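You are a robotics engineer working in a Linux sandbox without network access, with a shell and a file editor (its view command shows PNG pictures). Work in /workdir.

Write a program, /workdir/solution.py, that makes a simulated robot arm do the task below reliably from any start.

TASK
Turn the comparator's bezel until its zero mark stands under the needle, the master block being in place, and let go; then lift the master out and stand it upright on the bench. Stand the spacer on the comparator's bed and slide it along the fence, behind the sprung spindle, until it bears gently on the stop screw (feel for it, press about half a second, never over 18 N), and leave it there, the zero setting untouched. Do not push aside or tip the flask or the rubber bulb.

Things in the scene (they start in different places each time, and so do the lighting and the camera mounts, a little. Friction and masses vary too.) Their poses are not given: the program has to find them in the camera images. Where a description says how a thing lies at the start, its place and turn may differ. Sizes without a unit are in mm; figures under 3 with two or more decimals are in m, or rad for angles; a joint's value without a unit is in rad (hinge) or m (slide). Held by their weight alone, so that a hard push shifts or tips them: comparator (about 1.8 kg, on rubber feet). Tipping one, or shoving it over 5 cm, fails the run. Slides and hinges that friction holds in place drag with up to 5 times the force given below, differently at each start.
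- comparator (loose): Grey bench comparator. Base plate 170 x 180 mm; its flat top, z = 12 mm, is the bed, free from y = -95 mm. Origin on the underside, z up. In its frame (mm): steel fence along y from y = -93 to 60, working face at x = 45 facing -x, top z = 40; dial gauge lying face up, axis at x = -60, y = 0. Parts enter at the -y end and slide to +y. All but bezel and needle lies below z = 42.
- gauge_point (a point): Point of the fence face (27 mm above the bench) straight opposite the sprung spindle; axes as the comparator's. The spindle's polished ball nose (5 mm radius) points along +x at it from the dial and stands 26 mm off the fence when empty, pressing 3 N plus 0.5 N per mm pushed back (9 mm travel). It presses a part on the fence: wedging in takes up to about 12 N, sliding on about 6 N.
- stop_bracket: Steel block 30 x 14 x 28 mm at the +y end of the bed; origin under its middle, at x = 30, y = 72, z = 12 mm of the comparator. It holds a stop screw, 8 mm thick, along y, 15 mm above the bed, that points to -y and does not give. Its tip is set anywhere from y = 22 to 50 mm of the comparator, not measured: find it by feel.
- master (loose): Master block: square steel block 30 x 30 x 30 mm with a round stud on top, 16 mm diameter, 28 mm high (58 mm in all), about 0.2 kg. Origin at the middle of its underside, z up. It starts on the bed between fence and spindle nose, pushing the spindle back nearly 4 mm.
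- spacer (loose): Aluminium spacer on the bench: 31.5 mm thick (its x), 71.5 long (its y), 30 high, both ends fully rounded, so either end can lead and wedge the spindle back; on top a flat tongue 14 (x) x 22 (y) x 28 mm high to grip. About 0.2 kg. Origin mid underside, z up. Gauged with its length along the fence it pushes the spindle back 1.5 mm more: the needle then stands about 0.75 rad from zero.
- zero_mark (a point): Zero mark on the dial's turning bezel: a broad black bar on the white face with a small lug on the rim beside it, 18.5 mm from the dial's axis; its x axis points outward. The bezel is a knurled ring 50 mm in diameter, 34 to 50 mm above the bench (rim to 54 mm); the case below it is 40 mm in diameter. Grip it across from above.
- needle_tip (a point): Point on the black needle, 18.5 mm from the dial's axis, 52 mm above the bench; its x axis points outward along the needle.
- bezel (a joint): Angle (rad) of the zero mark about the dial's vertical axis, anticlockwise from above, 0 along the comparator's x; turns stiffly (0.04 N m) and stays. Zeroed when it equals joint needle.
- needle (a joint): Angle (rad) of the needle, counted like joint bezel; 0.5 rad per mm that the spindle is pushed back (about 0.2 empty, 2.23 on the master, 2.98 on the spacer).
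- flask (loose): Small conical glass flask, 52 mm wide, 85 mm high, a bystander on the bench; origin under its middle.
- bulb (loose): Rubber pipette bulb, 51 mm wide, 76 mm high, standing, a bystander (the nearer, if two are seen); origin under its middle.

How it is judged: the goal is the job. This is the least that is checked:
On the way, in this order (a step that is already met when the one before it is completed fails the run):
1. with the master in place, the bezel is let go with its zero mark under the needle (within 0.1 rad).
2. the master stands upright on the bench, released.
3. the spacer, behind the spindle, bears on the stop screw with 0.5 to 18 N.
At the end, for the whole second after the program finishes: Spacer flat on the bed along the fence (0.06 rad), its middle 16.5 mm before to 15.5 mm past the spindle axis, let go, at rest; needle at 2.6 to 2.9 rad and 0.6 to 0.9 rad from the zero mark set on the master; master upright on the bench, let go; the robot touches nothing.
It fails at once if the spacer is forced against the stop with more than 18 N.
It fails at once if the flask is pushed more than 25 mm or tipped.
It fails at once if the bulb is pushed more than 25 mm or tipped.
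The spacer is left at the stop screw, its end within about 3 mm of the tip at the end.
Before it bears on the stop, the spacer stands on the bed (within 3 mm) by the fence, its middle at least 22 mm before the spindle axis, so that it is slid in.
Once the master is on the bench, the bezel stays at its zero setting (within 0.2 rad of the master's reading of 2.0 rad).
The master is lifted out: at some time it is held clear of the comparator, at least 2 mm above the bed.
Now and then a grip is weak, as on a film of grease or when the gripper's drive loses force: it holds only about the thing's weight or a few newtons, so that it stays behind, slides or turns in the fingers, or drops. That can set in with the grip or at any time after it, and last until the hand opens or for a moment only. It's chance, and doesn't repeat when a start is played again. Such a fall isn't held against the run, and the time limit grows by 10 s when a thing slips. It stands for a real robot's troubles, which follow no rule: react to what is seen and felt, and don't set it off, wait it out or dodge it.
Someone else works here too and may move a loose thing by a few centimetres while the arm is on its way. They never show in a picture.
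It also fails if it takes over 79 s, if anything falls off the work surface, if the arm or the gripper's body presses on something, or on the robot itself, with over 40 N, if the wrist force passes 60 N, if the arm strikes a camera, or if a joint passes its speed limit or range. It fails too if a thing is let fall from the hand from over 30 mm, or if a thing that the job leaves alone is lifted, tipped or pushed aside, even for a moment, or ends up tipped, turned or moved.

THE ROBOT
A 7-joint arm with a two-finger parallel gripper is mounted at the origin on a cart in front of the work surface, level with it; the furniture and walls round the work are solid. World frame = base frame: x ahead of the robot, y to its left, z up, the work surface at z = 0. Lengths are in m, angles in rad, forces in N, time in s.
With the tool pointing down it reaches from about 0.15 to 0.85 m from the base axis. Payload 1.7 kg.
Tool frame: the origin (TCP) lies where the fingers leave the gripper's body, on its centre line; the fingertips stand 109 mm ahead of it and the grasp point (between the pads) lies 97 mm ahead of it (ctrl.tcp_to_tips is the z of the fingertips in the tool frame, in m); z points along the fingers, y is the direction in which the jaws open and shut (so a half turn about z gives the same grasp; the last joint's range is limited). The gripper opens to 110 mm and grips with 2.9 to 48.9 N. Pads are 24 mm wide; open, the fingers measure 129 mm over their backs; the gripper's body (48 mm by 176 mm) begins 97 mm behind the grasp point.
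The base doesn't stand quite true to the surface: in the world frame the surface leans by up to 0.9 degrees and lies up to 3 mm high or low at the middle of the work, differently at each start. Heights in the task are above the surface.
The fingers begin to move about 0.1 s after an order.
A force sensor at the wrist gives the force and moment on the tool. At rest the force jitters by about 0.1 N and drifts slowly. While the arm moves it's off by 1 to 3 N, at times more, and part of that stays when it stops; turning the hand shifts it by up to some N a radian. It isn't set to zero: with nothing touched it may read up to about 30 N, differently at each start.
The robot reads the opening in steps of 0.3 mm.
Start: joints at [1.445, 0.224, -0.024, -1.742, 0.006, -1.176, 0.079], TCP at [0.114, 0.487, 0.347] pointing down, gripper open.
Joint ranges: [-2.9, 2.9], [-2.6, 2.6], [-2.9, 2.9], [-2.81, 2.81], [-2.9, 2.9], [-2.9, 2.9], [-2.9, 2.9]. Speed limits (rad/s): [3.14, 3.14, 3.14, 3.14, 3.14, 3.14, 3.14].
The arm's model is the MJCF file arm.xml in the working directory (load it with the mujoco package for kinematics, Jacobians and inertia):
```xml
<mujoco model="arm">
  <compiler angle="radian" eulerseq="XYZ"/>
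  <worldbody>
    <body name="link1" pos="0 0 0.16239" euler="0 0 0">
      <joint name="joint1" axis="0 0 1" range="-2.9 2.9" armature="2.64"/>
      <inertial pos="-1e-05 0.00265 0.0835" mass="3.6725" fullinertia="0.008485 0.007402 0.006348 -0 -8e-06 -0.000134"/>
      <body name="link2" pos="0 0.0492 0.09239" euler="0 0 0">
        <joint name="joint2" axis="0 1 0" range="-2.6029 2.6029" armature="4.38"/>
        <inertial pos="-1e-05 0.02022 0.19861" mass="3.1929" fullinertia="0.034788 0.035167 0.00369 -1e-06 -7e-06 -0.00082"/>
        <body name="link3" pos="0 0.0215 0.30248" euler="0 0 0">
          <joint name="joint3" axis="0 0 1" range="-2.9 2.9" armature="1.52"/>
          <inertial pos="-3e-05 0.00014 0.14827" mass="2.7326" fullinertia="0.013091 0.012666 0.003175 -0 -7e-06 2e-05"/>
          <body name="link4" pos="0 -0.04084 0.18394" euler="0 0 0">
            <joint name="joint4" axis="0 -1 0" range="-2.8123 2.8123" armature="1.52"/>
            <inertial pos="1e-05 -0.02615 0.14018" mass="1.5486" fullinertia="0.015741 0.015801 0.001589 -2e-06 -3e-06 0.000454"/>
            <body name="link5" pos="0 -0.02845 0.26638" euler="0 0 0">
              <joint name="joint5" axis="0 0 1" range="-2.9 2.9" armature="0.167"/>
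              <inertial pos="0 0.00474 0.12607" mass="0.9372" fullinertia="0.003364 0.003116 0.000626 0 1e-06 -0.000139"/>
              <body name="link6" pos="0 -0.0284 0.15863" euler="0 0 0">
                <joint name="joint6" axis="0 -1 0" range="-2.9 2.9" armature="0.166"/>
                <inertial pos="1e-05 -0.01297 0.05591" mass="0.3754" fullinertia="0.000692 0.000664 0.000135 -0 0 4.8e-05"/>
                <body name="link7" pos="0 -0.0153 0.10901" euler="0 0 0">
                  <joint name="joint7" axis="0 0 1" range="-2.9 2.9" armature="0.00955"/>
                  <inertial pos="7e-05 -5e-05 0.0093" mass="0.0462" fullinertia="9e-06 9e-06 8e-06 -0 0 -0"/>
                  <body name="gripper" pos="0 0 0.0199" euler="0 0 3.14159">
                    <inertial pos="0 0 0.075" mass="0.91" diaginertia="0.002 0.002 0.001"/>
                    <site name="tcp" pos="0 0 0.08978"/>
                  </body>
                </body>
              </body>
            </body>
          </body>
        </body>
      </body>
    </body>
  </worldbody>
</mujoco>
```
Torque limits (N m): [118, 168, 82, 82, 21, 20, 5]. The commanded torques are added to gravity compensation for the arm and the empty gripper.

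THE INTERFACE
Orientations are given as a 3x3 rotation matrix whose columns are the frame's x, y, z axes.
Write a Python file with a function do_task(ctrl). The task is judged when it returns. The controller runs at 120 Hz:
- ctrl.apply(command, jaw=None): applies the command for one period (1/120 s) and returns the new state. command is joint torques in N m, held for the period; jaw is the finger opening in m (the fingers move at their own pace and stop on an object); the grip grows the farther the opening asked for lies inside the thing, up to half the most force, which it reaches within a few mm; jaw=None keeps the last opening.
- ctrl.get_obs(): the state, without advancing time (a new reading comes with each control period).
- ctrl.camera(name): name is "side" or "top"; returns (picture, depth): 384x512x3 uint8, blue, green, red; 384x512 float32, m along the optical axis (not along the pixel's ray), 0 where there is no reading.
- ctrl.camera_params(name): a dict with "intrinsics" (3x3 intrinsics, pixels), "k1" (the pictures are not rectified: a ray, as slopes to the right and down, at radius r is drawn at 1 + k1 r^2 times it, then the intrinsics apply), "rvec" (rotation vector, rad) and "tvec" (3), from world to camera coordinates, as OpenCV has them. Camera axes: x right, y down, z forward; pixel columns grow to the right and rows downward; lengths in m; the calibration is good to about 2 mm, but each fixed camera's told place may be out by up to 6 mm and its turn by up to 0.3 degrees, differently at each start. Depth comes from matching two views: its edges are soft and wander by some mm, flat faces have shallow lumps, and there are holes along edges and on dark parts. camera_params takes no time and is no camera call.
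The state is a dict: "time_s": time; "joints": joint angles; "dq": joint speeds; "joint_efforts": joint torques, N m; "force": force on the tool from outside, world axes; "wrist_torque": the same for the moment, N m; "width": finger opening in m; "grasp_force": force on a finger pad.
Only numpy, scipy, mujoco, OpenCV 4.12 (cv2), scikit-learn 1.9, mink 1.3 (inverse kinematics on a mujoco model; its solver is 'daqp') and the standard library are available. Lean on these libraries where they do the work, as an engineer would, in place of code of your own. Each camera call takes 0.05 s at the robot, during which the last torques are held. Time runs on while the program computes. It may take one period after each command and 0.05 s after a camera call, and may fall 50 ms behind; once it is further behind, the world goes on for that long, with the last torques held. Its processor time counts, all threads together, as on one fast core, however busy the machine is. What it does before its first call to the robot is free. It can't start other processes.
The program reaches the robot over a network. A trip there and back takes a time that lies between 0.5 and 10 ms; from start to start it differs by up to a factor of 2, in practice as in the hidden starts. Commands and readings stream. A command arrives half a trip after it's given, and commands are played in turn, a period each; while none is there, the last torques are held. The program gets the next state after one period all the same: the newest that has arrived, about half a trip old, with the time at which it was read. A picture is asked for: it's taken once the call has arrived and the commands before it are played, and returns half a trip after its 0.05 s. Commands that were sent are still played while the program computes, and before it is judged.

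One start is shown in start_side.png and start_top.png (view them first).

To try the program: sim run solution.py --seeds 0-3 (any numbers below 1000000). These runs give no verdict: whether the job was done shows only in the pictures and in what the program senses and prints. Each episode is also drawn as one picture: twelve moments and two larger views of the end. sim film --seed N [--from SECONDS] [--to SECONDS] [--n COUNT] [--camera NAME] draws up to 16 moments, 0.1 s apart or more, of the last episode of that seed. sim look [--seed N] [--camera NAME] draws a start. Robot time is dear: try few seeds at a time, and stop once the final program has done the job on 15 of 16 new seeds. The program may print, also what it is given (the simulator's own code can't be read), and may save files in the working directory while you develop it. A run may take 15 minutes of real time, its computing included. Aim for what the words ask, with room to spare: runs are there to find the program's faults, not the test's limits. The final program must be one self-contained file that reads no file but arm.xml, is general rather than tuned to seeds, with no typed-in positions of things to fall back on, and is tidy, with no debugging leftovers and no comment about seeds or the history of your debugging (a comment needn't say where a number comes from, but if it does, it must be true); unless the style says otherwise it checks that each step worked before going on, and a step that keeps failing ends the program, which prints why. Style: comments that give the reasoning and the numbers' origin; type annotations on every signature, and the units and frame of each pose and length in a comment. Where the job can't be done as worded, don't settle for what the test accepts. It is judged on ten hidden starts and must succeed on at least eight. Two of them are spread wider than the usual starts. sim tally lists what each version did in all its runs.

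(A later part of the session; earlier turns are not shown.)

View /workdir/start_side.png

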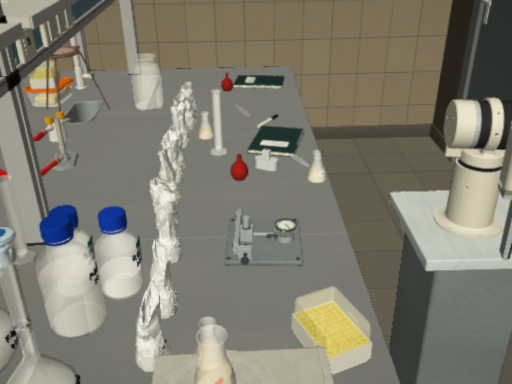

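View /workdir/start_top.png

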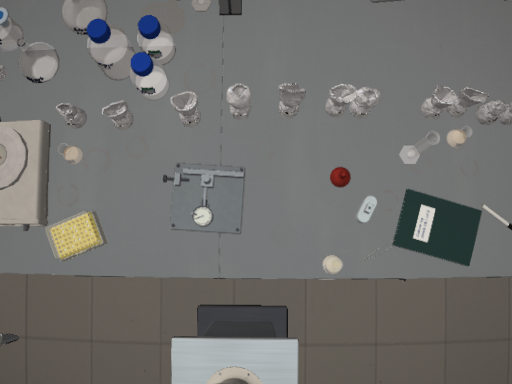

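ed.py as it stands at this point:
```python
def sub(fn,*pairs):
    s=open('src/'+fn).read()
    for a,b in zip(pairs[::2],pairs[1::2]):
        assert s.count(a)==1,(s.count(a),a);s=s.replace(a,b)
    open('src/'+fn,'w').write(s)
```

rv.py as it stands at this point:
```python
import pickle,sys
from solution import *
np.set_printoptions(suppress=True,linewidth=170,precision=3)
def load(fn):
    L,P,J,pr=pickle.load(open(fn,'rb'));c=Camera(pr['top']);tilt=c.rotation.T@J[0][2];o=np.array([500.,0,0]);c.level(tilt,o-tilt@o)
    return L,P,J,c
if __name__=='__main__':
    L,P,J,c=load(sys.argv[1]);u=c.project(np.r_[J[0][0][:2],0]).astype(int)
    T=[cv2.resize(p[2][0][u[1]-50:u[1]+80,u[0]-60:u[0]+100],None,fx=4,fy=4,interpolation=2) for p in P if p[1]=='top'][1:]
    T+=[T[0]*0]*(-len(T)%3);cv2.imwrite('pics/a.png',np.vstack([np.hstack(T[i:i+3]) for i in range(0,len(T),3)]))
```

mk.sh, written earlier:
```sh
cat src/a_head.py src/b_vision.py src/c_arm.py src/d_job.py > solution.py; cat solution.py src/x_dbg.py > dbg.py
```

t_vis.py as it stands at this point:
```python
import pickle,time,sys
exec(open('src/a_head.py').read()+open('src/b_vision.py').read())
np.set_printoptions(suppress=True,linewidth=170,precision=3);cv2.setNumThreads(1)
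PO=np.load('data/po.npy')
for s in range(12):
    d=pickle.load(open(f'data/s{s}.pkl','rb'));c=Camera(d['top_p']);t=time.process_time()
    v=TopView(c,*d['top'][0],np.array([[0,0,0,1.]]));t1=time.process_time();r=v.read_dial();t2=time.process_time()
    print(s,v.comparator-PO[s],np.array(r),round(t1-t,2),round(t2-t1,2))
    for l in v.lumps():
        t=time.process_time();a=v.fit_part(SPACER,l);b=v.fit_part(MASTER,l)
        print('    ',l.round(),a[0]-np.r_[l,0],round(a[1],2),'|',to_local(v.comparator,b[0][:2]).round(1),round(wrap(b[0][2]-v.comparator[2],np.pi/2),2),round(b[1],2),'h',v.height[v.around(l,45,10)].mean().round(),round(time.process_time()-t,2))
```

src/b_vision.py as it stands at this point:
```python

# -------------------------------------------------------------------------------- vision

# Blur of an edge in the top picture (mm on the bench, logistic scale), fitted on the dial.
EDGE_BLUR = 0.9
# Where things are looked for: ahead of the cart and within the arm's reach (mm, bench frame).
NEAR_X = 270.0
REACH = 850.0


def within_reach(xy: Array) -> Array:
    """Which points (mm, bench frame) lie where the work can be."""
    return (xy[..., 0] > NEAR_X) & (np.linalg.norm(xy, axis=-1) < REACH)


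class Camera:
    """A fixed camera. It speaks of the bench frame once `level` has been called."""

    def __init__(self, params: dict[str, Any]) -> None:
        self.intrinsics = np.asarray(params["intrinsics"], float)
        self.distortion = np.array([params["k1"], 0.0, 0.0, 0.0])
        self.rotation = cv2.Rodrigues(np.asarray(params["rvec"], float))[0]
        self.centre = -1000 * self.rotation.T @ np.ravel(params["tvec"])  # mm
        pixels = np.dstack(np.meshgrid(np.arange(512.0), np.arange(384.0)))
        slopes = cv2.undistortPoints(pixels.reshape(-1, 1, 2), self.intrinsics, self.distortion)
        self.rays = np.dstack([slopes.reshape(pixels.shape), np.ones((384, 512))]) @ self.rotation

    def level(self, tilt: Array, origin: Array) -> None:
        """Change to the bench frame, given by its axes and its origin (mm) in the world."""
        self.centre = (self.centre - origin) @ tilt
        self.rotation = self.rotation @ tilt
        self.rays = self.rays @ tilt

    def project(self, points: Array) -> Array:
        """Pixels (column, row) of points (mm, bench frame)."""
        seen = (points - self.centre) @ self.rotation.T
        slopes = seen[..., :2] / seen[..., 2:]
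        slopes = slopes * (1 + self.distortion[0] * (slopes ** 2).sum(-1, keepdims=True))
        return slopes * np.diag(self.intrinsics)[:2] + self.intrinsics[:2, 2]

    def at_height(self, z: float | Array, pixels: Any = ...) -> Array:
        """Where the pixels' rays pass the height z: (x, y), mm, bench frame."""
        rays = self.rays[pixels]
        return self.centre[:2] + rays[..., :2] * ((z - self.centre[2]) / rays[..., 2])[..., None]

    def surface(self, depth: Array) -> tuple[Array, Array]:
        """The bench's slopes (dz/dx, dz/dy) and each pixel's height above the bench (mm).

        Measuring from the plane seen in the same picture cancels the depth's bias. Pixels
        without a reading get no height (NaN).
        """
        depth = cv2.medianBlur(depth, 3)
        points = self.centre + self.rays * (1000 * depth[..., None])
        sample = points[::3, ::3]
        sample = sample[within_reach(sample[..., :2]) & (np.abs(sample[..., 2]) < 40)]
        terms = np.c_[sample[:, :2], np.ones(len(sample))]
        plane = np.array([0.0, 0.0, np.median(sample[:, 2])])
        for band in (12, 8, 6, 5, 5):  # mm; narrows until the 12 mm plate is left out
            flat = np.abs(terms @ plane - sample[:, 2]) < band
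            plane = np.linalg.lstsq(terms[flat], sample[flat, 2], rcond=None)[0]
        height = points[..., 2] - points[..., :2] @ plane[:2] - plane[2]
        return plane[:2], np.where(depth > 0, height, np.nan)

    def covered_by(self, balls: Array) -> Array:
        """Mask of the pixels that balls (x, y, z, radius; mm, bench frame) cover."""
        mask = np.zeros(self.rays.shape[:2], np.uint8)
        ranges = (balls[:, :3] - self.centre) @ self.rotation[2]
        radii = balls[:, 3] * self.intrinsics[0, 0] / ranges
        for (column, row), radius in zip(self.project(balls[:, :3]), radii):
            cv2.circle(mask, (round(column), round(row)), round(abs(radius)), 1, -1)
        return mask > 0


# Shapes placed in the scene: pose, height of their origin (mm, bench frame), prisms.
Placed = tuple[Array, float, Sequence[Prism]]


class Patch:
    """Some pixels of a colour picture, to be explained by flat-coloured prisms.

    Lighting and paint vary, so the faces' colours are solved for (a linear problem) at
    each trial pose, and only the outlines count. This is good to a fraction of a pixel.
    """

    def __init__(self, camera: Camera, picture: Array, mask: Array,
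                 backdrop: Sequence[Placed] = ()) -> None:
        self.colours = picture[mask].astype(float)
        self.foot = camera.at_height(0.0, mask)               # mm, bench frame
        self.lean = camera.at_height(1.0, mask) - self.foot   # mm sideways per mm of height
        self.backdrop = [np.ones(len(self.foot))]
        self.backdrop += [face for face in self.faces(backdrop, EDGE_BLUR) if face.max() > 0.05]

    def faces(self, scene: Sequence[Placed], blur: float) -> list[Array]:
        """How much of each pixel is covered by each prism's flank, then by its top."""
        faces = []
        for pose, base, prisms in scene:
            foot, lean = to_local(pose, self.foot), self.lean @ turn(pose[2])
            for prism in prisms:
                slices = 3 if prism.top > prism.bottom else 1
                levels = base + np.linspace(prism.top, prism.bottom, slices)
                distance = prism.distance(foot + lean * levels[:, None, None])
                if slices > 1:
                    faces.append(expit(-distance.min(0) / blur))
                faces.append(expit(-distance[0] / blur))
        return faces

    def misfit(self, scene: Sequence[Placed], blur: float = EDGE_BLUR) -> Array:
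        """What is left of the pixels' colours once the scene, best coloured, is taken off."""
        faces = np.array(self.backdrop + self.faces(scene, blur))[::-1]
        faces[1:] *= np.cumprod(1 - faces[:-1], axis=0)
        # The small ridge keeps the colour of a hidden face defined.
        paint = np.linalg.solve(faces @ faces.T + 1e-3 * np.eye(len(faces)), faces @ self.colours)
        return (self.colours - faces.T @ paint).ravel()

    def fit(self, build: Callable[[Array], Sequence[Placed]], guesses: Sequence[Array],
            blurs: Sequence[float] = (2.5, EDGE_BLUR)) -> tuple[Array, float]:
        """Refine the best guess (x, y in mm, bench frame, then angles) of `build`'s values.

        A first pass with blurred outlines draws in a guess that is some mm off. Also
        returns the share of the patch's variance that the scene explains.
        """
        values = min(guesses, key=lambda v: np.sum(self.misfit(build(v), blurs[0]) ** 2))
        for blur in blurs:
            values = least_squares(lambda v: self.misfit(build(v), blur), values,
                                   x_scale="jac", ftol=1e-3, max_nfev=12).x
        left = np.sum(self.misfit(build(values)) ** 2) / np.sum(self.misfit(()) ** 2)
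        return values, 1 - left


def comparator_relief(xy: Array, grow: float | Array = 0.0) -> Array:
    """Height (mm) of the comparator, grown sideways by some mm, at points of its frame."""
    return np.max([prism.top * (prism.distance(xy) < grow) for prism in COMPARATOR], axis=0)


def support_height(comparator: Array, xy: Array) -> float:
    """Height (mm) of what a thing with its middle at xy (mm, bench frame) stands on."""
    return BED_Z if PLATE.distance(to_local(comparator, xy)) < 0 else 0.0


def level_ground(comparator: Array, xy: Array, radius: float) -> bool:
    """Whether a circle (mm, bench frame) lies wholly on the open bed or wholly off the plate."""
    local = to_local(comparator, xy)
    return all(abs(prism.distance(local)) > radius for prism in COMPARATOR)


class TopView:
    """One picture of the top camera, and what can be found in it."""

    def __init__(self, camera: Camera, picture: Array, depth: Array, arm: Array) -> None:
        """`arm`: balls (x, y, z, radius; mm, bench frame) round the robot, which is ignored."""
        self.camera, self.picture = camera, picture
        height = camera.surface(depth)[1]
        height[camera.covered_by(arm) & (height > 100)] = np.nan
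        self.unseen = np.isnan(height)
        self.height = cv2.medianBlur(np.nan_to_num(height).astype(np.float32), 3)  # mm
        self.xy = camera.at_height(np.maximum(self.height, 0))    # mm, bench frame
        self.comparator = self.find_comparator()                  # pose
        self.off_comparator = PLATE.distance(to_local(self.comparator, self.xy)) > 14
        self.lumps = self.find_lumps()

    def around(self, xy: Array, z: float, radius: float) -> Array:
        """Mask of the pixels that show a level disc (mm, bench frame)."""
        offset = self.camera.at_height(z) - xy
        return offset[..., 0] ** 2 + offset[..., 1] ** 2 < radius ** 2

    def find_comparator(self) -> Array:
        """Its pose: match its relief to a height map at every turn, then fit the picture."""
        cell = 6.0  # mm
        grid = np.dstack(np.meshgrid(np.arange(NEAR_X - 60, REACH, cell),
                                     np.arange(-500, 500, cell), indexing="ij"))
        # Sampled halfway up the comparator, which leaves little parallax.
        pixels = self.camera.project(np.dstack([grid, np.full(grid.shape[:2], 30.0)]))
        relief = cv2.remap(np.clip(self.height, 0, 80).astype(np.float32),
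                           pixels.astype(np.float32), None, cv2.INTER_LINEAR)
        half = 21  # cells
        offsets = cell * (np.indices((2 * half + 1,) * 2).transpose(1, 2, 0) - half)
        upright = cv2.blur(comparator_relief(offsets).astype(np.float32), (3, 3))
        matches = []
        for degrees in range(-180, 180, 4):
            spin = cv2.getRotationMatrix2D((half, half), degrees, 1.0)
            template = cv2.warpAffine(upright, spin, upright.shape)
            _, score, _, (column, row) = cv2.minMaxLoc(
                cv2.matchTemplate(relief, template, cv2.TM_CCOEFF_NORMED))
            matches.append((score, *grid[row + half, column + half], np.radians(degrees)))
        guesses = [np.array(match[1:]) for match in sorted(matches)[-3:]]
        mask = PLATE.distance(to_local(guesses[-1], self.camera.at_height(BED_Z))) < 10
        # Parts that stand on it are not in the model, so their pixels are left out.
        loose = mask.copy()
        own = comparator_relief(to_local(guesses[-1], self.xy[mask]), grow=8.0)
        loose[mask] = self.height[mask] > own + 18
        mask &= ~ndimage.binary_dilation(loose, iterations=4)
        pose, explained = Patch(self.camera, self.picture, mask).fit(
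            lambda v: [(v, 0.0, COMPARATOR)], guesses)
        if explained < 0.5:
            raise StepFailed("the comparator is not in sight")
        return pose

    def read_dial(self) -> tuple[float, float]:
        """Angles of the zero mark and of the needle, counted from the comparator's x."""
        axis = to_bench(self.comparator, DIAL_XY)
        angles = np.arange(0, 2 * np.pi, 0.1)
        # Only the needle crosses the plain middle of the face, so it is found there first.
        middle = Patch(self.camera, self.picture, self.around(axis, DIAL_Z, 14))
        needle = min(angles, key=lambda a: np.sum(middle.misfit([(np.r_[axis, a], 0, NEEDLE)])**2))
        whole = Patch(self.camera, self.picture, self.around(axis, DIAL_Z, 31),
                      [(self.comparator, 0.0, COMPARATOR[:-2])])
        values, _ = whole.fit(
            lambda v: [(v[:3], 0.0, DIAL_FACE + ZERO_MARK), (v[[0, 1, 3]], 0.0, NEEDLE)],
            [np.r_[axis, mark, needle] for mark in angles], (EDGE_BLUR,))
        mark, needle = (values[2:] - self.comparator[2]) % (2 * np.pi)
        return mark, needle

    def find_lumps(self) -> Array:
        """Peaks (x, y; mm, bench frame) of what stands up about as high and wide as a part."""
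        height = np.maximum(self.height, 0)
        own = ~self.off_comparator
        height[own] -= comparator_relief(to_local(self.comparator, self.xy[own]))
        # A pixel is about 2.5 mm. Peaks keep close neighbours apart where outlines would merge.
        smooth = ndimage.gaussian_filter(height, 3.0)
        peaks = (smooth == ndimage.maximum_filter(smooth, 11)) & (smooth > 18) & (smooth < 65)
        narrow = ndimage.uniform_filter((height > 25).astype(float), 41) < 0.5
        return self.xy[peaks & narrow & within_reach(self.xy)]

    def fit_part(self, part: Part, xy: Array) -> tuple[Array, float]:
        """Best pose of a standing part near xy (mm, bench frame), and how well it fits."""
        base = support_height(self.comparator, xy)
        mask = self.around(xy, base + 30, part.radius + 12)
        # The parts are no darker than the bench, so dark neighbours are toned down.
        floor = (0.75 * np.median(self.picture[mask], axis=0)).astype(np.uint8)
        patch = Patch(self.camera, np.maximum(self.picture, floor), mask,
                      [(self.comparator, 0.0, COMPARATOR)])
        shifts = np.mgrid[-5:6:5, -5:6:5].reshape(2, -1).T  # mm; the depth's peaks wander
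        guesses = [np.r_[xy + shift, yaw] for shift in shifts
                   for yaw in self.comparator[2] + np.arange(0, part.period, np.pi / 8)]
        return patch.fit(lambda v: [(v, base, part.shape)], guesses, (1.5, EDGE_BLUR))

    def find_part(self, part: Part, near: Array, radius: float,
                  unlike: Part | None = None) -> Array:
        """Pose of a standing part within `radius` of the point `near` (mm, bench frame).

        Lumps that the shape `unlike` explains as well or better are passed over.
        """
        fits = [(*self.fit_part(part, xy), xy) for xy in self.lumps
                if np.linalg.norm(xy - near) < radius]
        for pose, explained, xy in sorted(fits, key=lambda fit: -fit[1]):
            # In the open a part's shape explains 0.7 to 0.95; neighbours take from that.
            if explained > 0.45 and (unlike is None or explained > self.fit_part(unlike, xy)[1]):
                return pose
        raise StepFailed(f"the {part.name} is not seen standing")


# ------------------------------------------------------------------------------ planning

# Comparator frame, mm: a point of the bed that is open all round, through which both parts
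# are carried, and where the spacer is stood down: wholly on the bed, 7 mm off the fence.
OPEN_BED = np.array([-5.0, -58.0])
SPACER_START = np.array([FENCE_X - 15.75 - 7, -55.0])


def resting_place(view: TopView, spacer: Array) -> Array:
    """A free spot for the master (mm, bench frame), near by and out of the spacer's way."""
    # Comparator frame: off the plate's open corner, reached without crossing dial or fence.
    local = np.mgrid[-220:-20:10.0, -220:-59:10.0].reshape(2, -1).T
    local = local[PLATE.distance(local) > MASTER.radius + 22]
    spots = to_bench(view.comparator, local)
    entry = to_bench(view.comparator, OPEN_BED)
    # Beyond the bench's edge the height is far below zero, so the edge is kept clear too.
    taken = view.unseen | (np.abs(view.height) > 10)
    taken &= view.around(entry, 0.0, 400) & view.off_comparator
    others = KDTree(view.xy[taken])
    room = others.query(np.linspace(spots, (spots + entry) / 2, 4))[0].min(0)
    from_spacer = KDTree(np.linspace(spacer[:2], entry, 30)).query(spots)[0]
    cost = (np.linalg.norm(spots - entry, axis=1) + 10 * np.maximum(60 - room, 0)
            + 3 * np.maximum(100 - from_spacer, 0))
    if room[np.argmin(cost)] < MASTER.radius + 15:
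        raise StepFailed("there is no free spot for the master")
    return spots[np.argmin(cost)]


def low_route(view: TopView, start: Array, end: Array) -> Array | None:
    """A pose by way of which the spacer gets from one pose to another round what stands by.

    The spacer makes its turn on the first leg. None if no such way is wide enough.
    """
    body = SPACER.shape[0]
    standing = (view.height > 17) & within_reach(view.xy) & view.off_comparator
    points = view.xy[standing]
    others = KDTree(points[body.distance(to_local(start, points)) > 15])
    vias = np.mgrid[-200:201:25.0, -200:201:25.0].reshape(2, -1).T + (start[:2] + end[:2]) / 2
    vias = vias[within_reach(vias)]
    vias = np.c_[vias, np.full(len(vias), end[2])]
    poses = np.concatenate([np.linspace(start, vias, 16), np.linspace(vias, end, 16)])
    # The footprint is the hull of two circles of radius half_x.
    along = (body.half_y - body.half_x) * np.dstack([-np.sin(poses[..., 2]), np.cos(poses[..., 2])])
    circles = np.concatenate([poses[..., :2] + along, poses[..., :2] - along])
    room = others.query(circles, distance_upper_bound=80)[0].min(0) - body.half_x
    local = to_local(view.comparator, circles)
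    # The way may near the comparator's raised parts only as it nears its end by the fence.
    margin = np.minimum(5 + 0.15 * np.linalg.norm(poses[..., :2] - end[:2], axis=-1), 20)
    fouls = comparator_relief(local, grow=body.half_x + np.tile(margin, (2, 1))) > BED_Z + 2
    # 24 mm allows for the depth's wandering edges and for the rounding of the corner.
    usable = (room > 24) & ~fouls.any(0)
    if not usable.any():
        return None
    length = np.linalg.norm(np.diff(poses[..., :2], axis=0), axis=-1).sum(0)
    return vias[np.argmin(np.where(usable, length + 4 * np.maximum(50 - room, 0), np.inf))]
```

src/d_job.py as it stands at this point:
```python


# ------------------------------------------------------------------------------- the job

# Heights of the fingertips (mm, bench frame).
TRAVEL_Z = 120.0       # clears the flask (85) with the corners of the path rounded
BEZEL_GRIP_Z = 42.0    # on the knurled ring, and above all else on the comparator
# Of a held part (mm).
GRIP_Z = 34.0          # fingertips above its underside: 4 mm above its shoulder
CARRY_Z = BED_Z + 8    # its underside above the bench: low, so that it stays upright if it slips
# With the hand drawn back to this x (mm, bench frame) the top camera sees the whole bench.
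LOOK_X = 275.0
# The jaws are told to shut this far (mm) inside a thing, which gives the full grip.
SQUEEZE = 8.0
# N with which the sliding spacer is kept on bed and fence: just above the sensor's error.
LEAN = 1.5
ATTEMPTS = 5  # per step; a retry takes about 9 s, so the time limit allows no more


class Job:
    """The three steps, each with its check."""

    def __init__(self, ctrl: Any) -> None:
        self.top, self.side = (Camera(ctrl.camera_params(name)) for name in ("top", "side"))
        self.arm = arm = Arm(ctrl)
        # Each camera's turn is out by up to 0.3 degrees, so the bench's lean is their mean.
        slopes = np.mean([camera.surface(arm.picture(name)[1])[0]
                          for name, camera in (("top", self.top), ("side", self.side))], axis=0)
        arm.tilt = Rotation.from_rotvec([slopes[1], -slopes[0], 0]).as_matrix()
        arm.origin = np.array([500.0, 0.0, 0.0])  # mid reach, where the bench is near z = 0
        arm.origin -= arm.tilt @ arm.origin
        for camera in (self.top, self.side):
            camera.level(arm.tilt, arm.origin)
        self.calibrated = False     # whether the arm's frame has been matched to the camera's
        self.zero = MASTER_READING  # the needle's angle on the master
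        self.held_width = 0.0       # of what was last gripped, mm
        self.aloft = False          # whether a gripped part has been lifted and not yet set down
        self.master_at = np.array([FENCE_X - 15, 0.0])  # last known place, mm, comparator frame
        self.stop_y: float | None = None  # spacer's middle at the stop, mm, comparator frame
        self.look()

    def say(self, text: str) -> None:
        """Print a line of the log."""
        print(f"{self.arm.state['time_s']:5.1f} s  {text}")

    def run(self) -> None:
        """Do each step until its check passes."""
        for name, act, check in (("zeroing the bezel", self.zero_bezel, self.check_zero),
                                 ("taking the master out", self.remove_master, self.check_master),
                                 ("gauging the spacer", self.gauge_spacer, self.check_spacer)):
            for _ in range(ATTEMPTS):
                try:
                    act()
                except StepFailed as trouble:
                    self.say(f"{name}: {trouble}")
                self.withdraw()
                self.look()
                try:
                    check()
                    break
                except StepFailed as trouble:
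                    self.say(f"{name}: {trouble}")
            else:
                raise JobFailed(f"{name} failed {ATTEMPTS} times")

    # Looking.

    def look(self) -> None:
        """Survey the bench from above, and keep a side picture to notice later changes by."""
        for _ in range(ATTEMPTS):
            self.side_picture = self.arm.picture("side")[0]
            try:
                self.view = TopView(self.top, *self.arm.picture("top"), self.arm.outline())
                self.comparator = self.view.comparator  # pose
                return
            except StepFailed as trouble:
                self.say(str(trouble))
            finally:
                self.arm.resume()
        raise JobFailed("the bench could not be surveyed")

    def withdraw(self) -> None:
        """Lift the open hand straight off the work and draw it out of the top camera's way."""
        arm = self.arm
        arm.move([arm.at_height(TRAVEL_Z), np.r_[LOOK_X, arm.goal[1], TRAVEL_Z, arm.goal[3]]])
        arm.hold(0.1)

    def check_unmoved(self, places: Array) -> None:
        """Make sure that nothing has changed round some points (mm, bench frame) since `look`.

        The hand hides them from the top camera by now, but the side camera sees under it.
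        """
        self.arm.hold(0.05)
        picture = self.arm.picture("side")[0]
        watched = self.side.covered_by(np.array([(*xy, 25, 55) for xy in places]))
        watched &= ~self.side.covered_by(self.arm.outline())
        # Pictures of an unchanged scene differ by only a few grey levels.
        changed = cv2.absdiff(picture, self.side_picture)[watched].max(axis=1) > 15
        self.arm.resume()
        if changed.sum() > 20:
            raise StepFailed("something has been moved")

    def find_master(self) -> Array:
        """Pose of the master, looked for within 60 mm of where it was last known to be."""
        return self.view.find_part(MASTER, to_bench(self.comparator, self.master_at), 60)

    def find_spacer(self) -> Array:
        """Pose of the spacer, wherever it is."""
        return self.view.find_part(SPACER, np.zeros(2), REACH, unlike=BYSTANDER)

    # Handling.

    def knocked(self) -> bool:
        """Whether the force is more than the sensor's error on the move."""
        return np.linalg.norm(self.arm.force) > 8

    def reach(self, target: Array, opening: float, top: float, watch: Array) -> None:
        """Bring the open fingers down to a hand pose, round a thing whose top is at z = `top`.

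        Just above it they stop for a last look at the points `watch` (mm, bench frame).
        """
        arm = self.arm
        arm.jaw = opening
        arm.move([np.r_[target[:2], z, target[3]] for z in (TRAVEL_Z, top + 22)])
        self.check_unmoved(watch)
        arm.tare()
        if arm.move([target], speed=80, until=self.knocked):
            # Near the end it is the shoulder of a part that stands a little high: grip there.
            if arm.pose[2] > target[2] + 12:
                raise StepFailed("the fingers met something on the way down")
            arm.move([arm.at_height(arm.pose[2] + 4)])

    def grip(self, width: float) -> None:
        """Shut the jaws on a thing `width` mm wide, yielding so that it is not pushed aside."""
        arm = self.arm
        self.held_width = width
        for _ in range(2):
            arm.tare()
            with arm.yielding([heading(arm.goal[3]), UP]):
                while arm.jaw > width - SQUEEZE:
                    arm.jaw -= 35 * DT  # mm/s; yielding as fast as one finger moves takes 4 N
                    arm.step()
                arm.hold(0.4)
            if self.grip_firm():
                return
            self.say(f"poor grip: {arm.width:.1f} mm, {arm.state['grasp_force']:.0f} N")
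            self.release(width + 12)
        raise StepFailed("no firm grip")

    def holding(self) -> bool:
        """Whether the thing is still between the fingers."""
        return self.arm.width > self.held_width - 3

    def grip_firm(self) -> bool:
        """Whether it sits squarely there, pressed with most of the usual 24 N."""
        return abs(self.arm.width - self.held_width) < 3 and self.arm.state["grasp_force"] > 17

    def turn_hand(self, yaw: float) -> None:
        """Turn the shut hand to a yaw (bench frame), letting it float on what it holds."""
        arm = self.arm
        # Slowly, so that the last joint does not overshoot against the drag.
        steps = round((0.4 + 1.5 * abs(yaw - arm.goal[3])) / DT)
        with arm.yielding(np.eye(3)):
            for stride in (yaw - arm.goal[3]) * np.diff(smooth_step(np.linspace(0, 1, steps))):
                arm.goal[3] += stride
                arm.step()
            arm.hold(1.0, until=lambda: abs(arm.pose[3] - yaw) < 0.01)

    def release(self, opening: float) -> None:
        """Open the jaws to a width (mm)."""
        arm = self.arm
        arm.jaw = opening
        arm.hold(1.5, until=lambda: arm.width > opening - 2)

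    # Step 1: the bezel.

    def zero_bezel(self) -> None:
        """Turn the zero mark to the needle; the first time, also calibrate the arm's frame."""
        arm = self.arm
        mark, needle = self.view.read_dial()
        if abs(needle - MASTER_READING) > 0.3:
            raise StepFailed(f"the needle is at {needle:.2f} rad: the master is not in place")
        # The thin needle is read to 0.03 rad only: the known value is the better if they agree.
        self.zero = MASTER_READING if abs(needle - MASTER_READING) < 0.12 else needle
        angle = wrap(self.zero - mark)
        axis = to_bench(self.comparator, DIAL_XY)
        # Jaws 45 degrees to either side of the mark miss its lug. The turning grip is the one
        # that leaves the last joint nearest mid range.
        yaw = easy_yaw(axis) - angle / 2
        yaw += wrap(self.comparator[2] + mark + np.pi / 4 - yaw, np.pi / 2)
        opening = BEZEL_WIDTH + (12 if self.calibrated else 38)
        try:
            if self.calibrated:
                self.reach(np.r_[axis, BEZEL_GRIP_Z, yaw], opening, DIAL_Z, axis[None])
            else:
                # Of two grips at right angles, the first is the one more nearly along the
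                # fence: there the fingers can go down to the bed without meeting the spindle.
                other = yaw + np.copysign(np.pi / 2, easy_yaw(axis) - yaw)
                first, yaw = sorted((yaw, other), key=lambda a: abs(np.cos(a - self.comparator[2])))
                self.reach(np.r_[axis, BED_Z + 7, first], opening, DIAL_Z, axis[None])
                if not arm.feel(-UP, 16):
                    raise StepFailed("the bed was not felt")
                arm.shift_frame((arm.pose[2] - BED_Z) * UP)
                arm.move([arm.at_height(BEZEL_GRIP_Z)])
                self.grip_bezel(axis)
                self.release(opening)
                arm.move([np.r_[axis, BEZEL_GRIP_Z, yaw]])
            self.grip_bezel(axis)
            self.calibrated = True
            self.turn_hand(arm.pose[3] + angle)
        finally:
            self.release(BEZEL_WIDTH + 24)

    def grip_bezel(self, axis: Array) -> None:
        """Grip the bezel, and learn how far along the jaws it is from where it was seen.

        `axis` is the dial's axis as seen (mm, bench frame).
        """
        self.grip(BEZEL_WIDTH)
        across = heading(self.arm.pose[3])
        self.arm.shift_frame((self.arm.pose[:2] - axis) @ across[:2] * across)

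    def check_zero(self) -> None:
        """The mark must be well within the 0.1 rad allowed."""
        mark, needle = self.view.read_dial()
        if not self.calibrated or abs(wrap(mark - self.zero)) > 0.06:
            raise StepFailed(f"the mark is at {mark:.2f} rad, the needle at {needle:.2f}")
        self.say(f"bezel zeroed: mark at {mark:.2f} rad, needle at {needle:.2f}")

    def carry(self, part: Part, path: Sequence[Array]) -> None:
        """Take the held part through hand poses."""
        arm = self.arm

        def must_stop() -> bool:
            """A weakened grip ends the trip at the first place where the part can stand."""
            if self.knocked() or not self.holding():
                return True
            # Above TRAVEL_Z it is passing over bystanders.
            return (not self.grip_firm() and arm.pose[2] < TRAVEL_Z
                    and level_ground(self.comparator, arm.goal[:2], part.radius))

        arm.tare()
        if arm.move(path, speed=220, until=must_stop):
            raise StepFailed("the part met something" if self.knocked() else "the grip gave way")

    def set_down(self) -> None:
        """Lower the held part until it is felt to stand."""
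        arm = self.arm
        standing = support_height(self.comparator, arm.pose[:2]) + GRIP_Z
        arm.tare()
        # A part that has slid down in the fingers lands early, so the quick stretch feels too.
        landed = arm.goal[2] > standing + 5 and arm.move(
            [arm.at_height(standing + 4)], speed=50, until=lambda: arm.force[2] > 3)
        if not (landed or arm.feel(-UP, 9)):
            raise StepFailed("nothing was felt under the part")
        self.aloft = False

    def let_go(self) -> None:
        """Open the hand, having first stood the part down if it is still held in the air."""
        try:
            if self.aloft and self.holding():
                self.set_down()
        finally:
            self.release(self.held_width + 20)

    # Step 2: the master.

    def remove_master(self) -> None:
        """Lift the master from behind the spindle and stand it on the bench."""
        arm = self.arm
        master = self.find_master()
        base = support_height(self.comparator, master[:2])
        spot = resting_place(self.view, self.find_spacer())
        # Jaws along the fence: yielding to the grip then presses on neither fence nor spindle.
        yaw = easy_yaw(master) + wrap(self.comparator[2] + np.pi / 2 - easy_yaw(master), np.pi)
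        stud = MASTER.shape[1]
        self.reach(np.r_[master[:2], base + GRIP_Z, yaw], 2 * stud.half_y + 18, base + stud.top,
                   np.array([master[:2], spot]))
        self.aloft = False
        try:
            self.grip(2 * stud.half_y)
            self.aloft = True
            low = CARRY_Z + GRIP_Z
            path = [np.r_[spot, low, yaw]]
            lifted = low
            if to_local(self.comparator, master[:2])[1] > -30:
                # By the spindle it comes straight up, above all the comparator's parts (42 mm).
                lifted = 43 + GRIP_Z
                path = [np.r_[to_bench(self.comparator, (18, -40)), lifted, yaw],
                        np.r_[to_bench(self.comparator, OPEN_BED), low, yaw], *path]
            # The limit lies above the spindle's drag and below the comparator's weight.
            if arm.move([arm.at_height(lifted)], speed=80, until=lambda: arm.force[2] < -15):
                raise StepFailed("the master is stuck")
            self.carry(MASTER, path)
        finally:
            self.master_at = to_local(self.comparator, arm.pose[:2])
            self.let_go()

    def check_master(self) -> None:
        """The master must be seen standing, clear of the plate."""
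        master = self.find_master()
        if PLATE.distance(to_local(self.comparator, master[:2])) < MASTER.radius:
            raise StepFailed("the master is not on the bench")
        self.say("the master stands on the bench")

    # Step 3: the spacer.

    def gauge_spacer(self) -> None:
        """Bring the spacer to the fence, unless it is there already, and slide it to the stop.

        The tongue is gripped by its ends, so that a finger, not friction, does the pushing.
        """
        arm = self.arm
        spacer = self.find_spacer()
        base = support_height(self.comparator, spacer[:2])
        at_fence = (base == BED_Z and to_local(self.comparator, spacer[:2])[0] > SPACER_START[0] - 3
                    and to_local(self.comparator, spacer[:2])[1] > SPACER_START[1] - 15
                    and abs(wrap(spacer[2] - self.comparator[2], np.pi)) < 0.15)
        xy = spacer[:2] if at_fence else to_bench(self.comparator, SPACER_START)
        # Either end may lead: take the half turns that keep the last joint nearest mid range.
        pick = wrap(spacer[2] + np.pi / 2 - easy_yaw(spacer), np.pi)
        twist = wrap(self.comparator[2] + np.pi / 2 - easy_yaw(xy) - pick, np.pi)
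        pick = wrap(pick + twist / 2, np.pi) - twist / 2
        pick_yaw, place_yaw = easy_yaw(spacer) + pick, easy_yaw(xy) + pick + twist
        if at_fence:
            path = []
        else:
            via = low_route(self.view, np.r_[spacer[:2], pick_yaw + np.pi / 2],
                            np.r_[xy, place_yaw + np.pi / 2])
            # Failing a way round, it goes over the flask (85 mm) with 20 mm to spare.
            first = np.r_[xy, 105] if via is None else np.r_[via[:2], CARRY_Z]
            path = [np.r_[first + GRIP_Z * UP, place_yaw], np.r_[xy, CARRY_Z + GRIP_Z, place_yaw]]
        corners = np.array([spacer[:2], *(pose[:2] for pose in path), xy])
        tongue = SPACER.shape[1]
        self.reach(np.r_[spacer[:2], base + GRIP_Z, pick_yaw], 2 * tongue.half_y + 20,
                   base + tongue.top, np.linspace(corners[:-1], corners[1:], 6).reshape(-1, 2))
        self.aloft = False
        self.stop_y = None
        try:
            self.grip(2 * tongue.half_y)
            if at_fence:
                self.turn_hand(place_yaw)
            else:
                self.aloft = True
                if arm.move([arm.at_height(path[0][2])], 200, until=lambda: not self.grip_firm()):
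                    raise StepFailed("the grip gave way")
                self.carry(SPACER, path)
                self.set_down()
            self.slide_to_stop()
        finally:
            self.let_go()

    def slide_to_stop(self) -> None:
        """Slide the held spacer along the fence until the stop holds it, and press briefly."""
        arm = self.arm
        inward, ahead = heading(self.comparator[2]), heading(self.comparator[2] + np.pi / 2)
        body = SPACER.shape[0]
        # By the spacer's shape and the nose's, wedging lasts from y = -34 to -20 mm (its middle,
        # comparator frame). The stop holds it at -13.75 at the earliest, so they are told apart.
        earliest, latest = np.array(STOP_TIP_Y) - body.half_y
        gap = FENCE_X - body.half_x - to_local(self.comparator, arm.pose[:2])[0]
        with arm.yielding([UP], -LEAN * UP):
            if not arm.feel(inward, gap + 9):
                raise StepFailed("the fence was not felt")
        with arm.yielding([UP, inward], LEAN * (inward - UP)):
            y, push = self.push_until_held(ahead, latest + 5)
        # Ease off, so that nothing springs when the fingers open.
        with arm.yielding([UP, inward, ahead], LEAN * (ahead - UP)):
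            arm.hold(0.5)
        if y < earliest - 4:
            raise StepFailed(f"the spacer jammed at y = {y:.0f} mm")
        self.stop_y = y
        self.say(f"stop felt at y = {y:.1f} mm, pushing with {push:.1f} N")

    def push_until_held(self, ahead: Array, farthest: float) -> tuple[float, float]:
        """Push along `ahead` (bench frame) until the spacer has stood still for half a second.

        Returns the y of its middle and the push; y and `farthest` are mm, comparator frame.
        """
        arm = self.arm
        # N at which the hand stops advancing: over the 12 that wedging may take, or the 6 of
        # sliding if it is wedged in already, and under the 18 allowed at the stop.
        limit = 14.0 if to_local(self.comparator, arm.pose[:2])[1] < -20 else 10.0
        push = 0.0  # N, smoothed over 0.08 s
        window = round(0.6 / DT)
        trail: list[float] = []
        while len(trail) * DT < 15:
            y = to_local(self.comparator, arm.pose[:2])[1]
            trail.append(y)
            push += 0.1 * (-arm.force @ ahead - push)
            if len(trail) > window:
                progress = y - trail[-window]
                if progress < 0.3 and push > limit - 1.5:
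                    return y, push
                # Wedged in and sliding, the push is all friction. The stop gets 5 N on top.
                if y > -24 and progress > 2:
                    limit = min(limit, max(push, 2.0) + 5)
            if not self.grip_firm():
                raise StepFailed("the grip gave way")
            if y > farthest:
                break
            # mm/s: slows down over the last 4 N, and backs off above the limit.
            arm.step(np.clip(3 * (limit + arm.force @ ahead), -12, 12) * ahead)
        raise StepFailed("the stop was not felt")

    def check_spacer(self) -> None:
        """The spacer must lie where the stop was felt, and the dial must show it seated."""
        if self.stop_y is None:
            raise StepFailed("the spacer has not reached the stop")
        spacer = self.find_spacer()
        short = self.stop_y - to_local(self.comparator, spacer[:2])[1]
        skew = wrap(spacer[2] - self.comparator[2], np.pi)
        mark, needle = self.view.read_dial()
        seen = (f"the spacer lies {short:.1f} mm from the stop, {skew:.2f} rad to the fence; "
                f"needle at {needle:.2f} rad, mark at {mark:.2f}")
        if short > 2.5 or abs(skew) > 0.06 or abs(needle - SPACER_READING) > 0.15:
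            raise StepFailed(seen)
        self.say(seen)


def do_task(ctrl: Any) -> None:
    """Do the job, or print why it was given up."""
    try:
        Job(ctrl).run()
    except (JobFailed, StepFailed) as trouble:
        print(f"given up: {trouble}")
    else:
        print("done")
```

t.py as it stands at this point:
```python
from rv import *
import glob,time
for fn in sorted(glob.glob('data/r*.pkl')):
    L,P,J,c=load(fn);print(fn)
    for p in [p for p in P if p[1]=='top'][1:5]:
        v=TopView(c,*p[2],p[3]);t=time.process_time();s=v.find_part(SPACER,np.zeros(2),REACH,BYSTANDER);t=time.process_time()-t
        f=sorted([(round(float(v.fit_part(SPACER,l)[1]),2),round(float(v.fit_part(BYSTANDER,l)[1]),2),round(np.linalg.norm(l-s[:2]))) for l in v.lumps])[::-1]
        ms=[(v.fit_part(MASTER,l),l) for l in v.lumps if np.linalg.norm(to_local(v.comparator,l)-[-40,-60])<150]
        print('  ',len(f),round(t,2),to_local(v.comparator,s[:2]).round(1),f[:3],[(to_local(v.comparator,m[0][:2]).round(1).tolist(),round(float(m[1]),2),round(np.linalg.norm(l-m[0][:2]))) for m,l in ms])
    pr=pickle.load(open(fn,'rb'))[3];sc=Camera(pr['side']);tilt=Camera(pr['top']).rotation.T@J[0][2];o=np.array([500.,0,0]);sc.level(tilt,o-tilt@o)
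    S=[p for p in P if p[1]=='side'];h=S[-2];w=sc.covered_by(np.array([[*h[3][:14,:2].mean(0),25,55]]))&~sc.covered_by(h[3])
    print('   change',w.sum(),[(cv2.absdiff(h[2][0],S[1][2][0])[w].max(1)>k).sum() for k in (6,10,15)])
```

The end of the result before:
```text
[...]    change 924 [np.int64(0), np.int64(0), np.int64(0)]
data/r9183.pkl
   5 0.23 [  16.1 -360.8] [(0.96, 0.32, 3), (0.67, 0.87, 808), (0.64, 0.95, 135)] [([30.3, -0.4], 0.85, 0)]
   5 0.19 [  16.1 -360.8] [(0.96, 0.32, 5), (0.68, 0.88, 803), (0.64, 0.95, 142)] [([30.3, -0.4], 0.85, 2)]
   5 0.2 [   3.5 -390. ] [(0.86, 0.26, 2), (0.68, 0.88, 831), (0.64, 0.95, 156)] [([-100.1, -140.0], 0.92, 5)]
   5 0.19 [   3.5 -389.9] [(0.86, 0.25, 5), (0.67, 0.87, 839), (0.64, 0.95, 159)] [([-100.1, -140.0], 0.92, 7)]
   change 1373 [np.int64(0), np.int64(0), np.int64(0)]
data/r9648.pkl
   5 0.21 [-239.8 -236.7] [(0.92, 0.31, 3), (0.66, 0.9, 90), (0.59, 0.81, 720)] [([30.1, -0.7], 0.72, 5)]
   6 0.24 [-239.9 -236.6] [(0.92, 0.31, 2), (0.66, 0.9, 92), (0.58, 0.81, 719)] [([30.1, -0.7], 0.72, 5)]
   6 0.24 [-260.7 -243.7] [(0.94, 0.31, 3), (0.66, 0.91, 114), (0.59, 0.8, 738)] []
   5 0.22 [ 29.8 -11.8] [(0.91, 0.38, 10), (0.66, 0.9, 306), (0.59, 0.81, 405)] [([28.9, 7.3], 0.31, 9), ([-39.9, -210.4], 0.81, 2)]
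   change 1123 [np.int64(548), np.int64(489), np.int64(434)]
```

```bash
cd /workdir; python - <<'E'
from ed import sub
s=open('src/b_vision.py').read()
i=s.index('    def fit(self');j=s.index('def comparator_relief')
s=s[:i]+'''    def fit(self, build: Callable[[Array], Sequence[Placed]], guesses: Sequence[Array],
            blurs: Sequence[float], tries: int = 1) -> tuple[Array, float]:
        """Best values (x, y in mm, bench frame, then angles) for `build`, and how well they fit.

        The `tries` best guesses are refined, at each blur (mm) in turn: blurred outlines draw
        in a guess that is some mm off. The fit is the share of the variance explained.
        """
        def left(values: Array, blur: float = EDGE_BLUR) -> float:
            """Sum of the squared misfits."""
            return np.sum(self.misfit(build(values), blur) ** 2)

        def refine(values: Array) -> Array:
            """The nearest minimum."""
            for blur in blurs:
                values = least_squares(lambda v: self.misfit(build(v), blur), values,
                                       x_scale="jac", ftol=1e-3, max_nfev=12).x
            return values

        starts = sorted(guesses, key=lambda guess: left(guess, blurs[0]))[:tries]
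        best = min(map(refine, starts), key=left)
        return best, 1 - left(best) / np.sum(self.misfit(()) ** 2)


'''+s[j:]
open('src/b_vision.py','w').write(s)
sub('b_vision.py','[(v, 0.0, COMPARATOR)], guesses)','[(v, 0.0, COMPARATOR)], guesses, (2.5, EDGE_BLUR))',
'np.mgrid[-5:6:5, -5:6:5]','np.mgrid[-6:7:4, -6:7:4]','(1.5, EDGE_BLUR))','(1.5, EDGE_BLUR), tries=3)',
'unlike: Part | None = None','unlike: Sequence[Part] = ()','that the shape `unlike` explains','that one of the shapes `unlike` explains',
'(unlike is None or explained > self.fit_part(unlike, xy)[1])','all(explained > self.fit_part(p, xy)[1] for p in unlike)')
sub('d_job.py','unlike=BYSTANDER','unlike=(BYSTANDER, MASTER)')
E
sh mk.sh; cat > t.py <<'E'
from rv import *
import glob,time
for fn in sorted(glob.glob('data/r*.pkl')):
    L,P,J,c=load(fn);print(fn,end=' ')
    for p in [p for p in P if p[1]=='top'][1:5]:
        v=TopView(c,*p[2],p[3]);t=time.process_time();s=v.find_part(SPACER,np.zeros(2),REACH,(BYSTANDER,MASTER));t=time.process_time()-t
        ms=max([v.fit_part(MASTER,l)[1] for l in v.lumps if np.linalg.norm(to_local(v.comparator,l)-[-40,-60])<170])
        m,n=v.read_dial();ax=to_bench(v.comparator,DIAL_XY);w=Patch(c,v.picture,v.around(ax,52,31),[(v.comparator,0.,COMPARATOR[:-2])]);a=v.comparator[2]
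        co=np.array([np.sum(w.misfit([(np.r_[ax,a+m+d],0,DIAL_FACE+ZERO_MARK),(np.r_[ax,a+n],0,NEEDLE)])**2) for d in np.arange(0,6.28,.05)])
        print('| t%.1f s%.2f m%.2f d%.2f'%(t,v.fit_part(SPACER,s[:2])[1],ms,co[6:-6].min()/max(co[1],co[-1])),end=' ')
    print()
E
OMP_NUM_THREADS=1 OPENBLAS_NUM_THREADS=1 python t.py
```

```text
data/r2453.pkl | t0.5 s0.96 m0.75 d1.31 | t0.5 s0.96 m0.76 d1.24 | t0.5 s0.96 m0.89 d1.39 | t0.6 s0.93 m0.88 d1.36 
data/r2767.pkl | t0.5 s0.96 m0.84 d1.69 | t0.5 s0.96 m0.84 d1.30 | t0.6 s0.96 m0.90 d1.68 | t0.5 s0.94 m0.90 d1.73 
data/r2796.pkl | t0.5 s0.95 m0.80 d1.67 | t0.5 s0.95 m0.80 d1.16 | t0.4 s0.95 m0.81 d1.16 | t0.5 s0.95 m0.87 d1.48 
data/r4048.pkl | t0.5 s0.93 m0.86 d1.56 | t0.5 s0.93 m0.86 d1.21 | t0.5 s0.93 m0.93 d1.55 | t0.6 s0.91 m0.94 d1.58 
data/r57.pkl | t0.5 s0.95 m0.84 d1.39 | t0.8 s0.95 m0.84 d1.19 | t0.5 s0.95 m0.84 d1.57 | t0.6 s0.94 m0.84 d1.47 
data/r5906.pkl | t0.6 s0.94 m0.76 d1.38 | t0.5 s0.94 m0.76 d1.22 | t0.5 s0.94 m0.82 d1.57 | t0.5 s0.92 m0.81 d1.61 
data/r5984.pkl | t0.5 s0.96 m0.83 d1.33 | t0.4 s0.96 m0.83 d1.15 | t0.4 s0.96 m0.90 d1.33 | t0.5 s0.93 m0.90 d1.46 
data/r6238.pkl | t0.4 s0.95 m0.71 d1.40 | t0.5 s0.95 m0.71 d1.11 | t0.6 s0.95 m0.79 d1.40 | t0.5 s0.90 m0.79 d1.36 
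data/r7489.pkl | t0.5 s0.93 m0.74 d1.20 | t0.5 s0.93 m0.74 d1.05 | t0.5 s0.93 m0.80 d1.26 | t0.6 s0.91 m0.80 d1.26 
data/r7704.pkl | t0.5 s0.96 m0.84 d1.52 | t0.6 s0.96 m0.84 d1.19 | t0.5 s0.96 m0.82 d1.48 | t0.5 s0.95 m0.82 d1.51 
data/r9183.pkl | t0.5 s0.95 m0.85 d1.52 | t0.5 s0.95 m0.85 d1.12 | t0.5 s0.86 m0.92 d1.34 | t0.5 s0.86 m0.92 d1.34 
data/r9648.pkl | t0.5 s0.92 m0.72 d1.64 | t0.5 s0.92 m0.72 d1.11 | t0.5 s0.94 m0.81 d1.39 | t0.5 s0.91 m0.81 d1.35
```

```bash
cd /workdir; cat > t.py <<'E'
from rv import *
import glob,time
A=np.arange(0,2*np.pi,.05)
for fn in sorted(glob.glob('data/r*.pkl')):
    L,P,J,c=load(fn);print(fn,end=' ')
    for p in [p for p in P if p[1]=='top'][1:5]:
        v=TopView(c,*p[2],p[3]);m,n=v.read_dial();g=v.picture.mean(2)
        def ring(a,b):
            xy=to_bench(v.comparator,DIAL_XY+np.linspace(a,b,6)[:,None,None]*np.c_[np.cos(A),np.sin(A)])
            uv=c.project(np.dstack([xy,xy[...,0]*0+52]));return ndimage.map_coordinates(g,[uv[...,1],uv[...,0]],order=1).mean(0)
        i=ring(7,13);print('|',end='')
        for sc,tr in ((-i,n),(i-ring(15.5,19.5),m),(.6*i-ring(15.5,19.5),m)):
            sc=sc-np.median(sc);k=abs(wrap(A-tr))<.3;print(' %.1f'%(sc[k].max()/sc[~k].max()),end='')
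    print()
E
OMP_NUM_THREADS=1 OPENBLAS_NUM_THREADS=1 python t.py
```

```text
data/r2453.pkl | 2.4 2.2 2.3| 2.4 1.6 3.1| 3.0 4.7 3.0| 3.5 4.9 4.9
data/r2767.pkl | 3.7 4.1 4.2| 3.5 2.0 3.5| 3.1 4.7 5.2| 3.6 5.3 5.4
data/r2796.pkl | 2.9 5.7 6.4| 3.6 0.9 1.8| 3.5 0.9 1.8| 3.0 3.5 3.9
data/r4048.pkl | 3.4 4.7 5.0| 4.3 1.5 2.5| 3.1 4.0 4.3| 3.6 3.7 3.8
data/r57.pkl | 3.0 3.0 3.1| 2.7 1.5 2.4| 3.1 3.2 3.3| 2.7 3.1 3.1
data/r5906.pkl | 2.5 3.2 3.4| 4.3 2.2 3.7| 4.4 5.0 5.1| 2.9 4.7 5.1
data/r5984.pkl | 2.8 5.3 5.2| 3.8 1.3 2.3| 2.8 2.6 2.7| 3.6 3.3 3.8
data/r6238.pkl | 2.9 3.8 4.1| 3.2 1.1 2.2| 3.4 3.6 3.7| 3.7 4.0 4.6
data/r7489.pkl | 2.8 2.7 2.8| 3.2 0.8 2.1| 17.4 3.6 3.7| 5.1 3.7 3.7
data/r7704.pkl | 2.3 3.7 3.9| 3.2 1.5 2.7| 3.7 3.8 4.0| 4.5 4.0 4.2
data/r9183.pkl | 2.7 2.7 2.9| 2.8 1.0 2.3| 3.0 3.5 3.9| 3.1 3.5 4.0
data/r9648.pkl | 3.7 3.9 4.0| 3.7 1.0 2.3| 4.0 3.4 3.5| 3.0 3.7 3.9
```

```bash
cd /workdir; python - <<'E'
s=open('src/b_vision.py').read()
i=s.index('        angles = np.arange(0, 2 * np.pi, 0.1)');j=s.index('        mark, needle = (values[2:]')
s=s[:i]+'''        angles = np.arange(0, 2 * np.pi, 0.05)
        spokes = np.array([heading(angle) for angle in angles])
        grey = self.picture.mean(axis=2)

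        def brightness(inner: float, outer: float) -> Array:
            """Mean grey level at each angle, between two radii (mm) of the face."""
            points = np.r_[axis, DIAL_Z] + np.linspace(inner, outer, 6)[:, None, None] * spokes
            columns, rows = self.camera.project(points).T
            return ndimage.map_coordinates(grey, [rows, columns], order=1).mean(axis=1)

        # Only the needle crosses the middle of the face. Both cross the ring just inside the
        # ticks, where discounting the needle by half leaves the mark darkest, even under it.
        middle = brightness(7, 13)
        needle = angles[np.argmin(middle)]
        mark = angles[np.argmin(brightness(15.5, 19.5) - 0.5 * middle)]
        dial = Patch(self.camera, self.picture, self.around(axis, DIAL_Z, 31),
                     [(self.comparator, 0.0, COMPARATOR[:-2])])
        values, _ = dial.fit(
            lambda v: [(v[:3], 0.0, DIAL_FACE + ZERO_MARK), (v[[0, 1, 3]], 0.0, NEEDLE)],
            [np.r_[axis, mark, needle]], (EDGE_BLUR,))
'''+s[j:]
open('src/b_vision.py','w').write(s)
E
sh mk.sh; cat > t.py <<'E'
from rv import *
import glob,time
for fn in sorted(glob.glob('data/r*.pkl')):
    L,P,J,c=load(fn);print(*[np.round(TopView(c,*p[2],p[3]).read_dial(),2) for p in [p for p in P if p[1]=='top'][1:5]])
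E
OMP_NUM_THREADS=1 OPENBLAS_NUM_THREADS=1 python t.py
cat dbg.py - > inj.py <<'E'
# test only: open the jaws once as each part crosses the plate's edge
_done=set();_st=Arm.step;_cur=[None,0];_carry=Job.carry
def _c(self,part,path):
    _cur[0]=part.name
    try:_carry(self,part,path)
    finally:_cur[0]=None
Job.carry=_c
def _s(self,*a):
    n=_cur[0]
    if n and n not in _done:
        d=PLATE.distance(to_local(_J[-1][0],self.pose[:2]))
        if (n=='master' and d>-5) or (n=='spacer' and d<22):
            _done.add(n);_cur[1]=16;print('   DROP',n)
    j=self.jaw
    if _cur[1]:_cur[1]-=1;self.jaw=j+14
    _st(self,*a);self.jaw=j
Arm.step=_s
E
sim run inj.py --seeds 2-3 | grep -v -e compfit -e printed -e shift
```

```text
[1.46 1.94] [2.   1.95] [1.99 0.24] [2.  2.7]
[1.04 1.98] [2.01 1.99] [2.   0.23] [2.01 2.77]
[0.92 2.  ] [2.01 1.97] [2.   1.97] [2.   0.25]
[1.15 1.96] [1.99 2.02] [2.   0.25] [1.99 2.7 ]
[1.33 1.93] [2.   1.97] [2.01 0.25] [2.01 2.71]
[1.43 2.01] [1.97 1.94] [1.97 0.21] [1.97 2.72]
[0.91 1.96] [1.98 2.  ] [1.96 0.26] [1.95 2.7 ]
[1.1  1.99] [2.   1.96] [1.99 0.17] [2.   2.74]
[1.52 1.98] [2. 2.] [1.99 0.24] [1.99 2.72]
[1.47 2.  ] [2.01 1.99] [2.   0.25] [2.   2.73]
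[1.11 1.99] [1.98 1.97] [1.97 0.23] [1.97 0.24]
[1.22 2.  ] [2.01 1.99] [2.   0.21] [2.   2.71]
seed 2: ran (52.13 s, 3.18 s of it while the program computed)
  peaks (forces smoothed over 0.04 s; joint_speed as a share of its limit): {'wrist_N': 8.95, 'joint_speed': 0.64}; upsets: ['spacer was moved 19 mm at 24.6 s']
     13.6 s  bezel zeroed: mark at 2.04 rad, needle at 1.98
       fit master [30.1 -2.2] 0.73
       fit spacer [  91.2 -445.8] 0.93
       fit master [  86.5 -446.1] 0.21
       DROP master
       down 54.0
     22.0 s  taking the master out: the grip gave way
       fit master [ -47.5 -120.7] 0.83
     23.4 s  the master stands on the bench
       dial [2.026 0.2  ]
       fit spacer [  91.3 -445.7] 0.93
       fit master [  71.9 -449. ] 0.29
       via None
     25.5 s  gauging the spacer: something has been moved
     27.0 s  gauging the spacer: the spacer has not reached the stop
       fit spacer [ 109.6 -449.8] 0.93
       fit master [ 117.6 -447. ] 0.23
       via None
       DROP spacer
     35.5 s  gauging the spacer: the grip gave way
     37.0 s  gauging the spacer: the spacer has not reached the stop
       fit spacer [ 23.8 -69.8] 0.92
       fit master [ 25.1 -60.1] 0.23
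     48.3 s  stop felt at y = -8.9 mm, pushing with 8.9 N
       fit spacer [29.5 -9.3] 0.87
       fit master [29.6  0.1] 0.18
     50.2 s  the spacer lies 0.5 mm from the stop, -0.01 rad to the fence; needle at 2.72 rad, mark at 2.03
    done
    data/r1586.pkl
seed 3: ran (37.49 s, 4.13 s of it while the program computed)
  peaks (forces smoothed over 0.04 s; joint_speed as a share of its limit): {'wrist_N': 5.65, 'joint_speed': 0.64}; upsets: ['spacer was moved 25 mm at 1.7 s']
     14.3 s  bezel zeroed: mark at 2.01 rad, needle at 2.00
       fit master [30.2 -4.4] 0.76
       fit spacer [-129.8 -172.7] 0.94
       fit master [-128.9 -168.2] 0.27
       DROP master
       down 53.9
     21.1 s  taking the master out: the grip gave way
       fit master [ -14.3 -116.8] 0.79
     22.7 s  the master stands on the bench
       dial [2.003 0.213]
       fit spacer [-129.8 -172.7] 0.94
       fit master [-128.9 -168.3] 0.28
       via None
       DROP spacer
     29.4 s  gauging the spacer: the grip gave way
     30.9 s  gauging the spacer: the spacer has not reached the stop
       fit bystander [  58.6 -289.6] 0.93
       fit bystander [124.1 411.5] 0.83
       fit bystander [ -51.4 -331.7] 0.91
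     30.9 s  gauging the spacer: the spacer is not seen standing
     32.1 s  gauging the spacer: the spacer has not reached the stop
       fit bystander [  58.6 -289.6] 0.93
       fit bystander [124.1 411.5] 0.81
       fit bystander [ -51.4 -331.7] 0.91
     32.1 s  gauging the spacer: the spacer is not seen standing
     33.4 s  gauging the spacer: the spacer has not reached the stop
       fit bystander [  58.6 -289.6] 0.93
       fit bystander [124.  411.5] 0.83
       fit bystander [ -51.3 -331.7] 0.91
     33.4 s  gauging the spacer: the spacer is not seen standing
     34.7 s  gauging the spacer: the spacer has not reached the stop
       fit bystander [  58.6 -289.6] 0.93
       fit bystander [124.1 411.5] 0.82
       fit bystander [ -51.4 -331.7] 0.91
     34.7 s  gauging the spacer: the spacer is not seen standing
     36.0 s  gauging the spacer: the spacer has not reached the stop
    given up: gauging the spacer failed 5 times
    data/r5319.pkl
seed 2 drawn, picture: /workdir/pics/film_27_2.png
seed 3 drawn, picture: /workdir/pics/film_27_3.png
2 run
```

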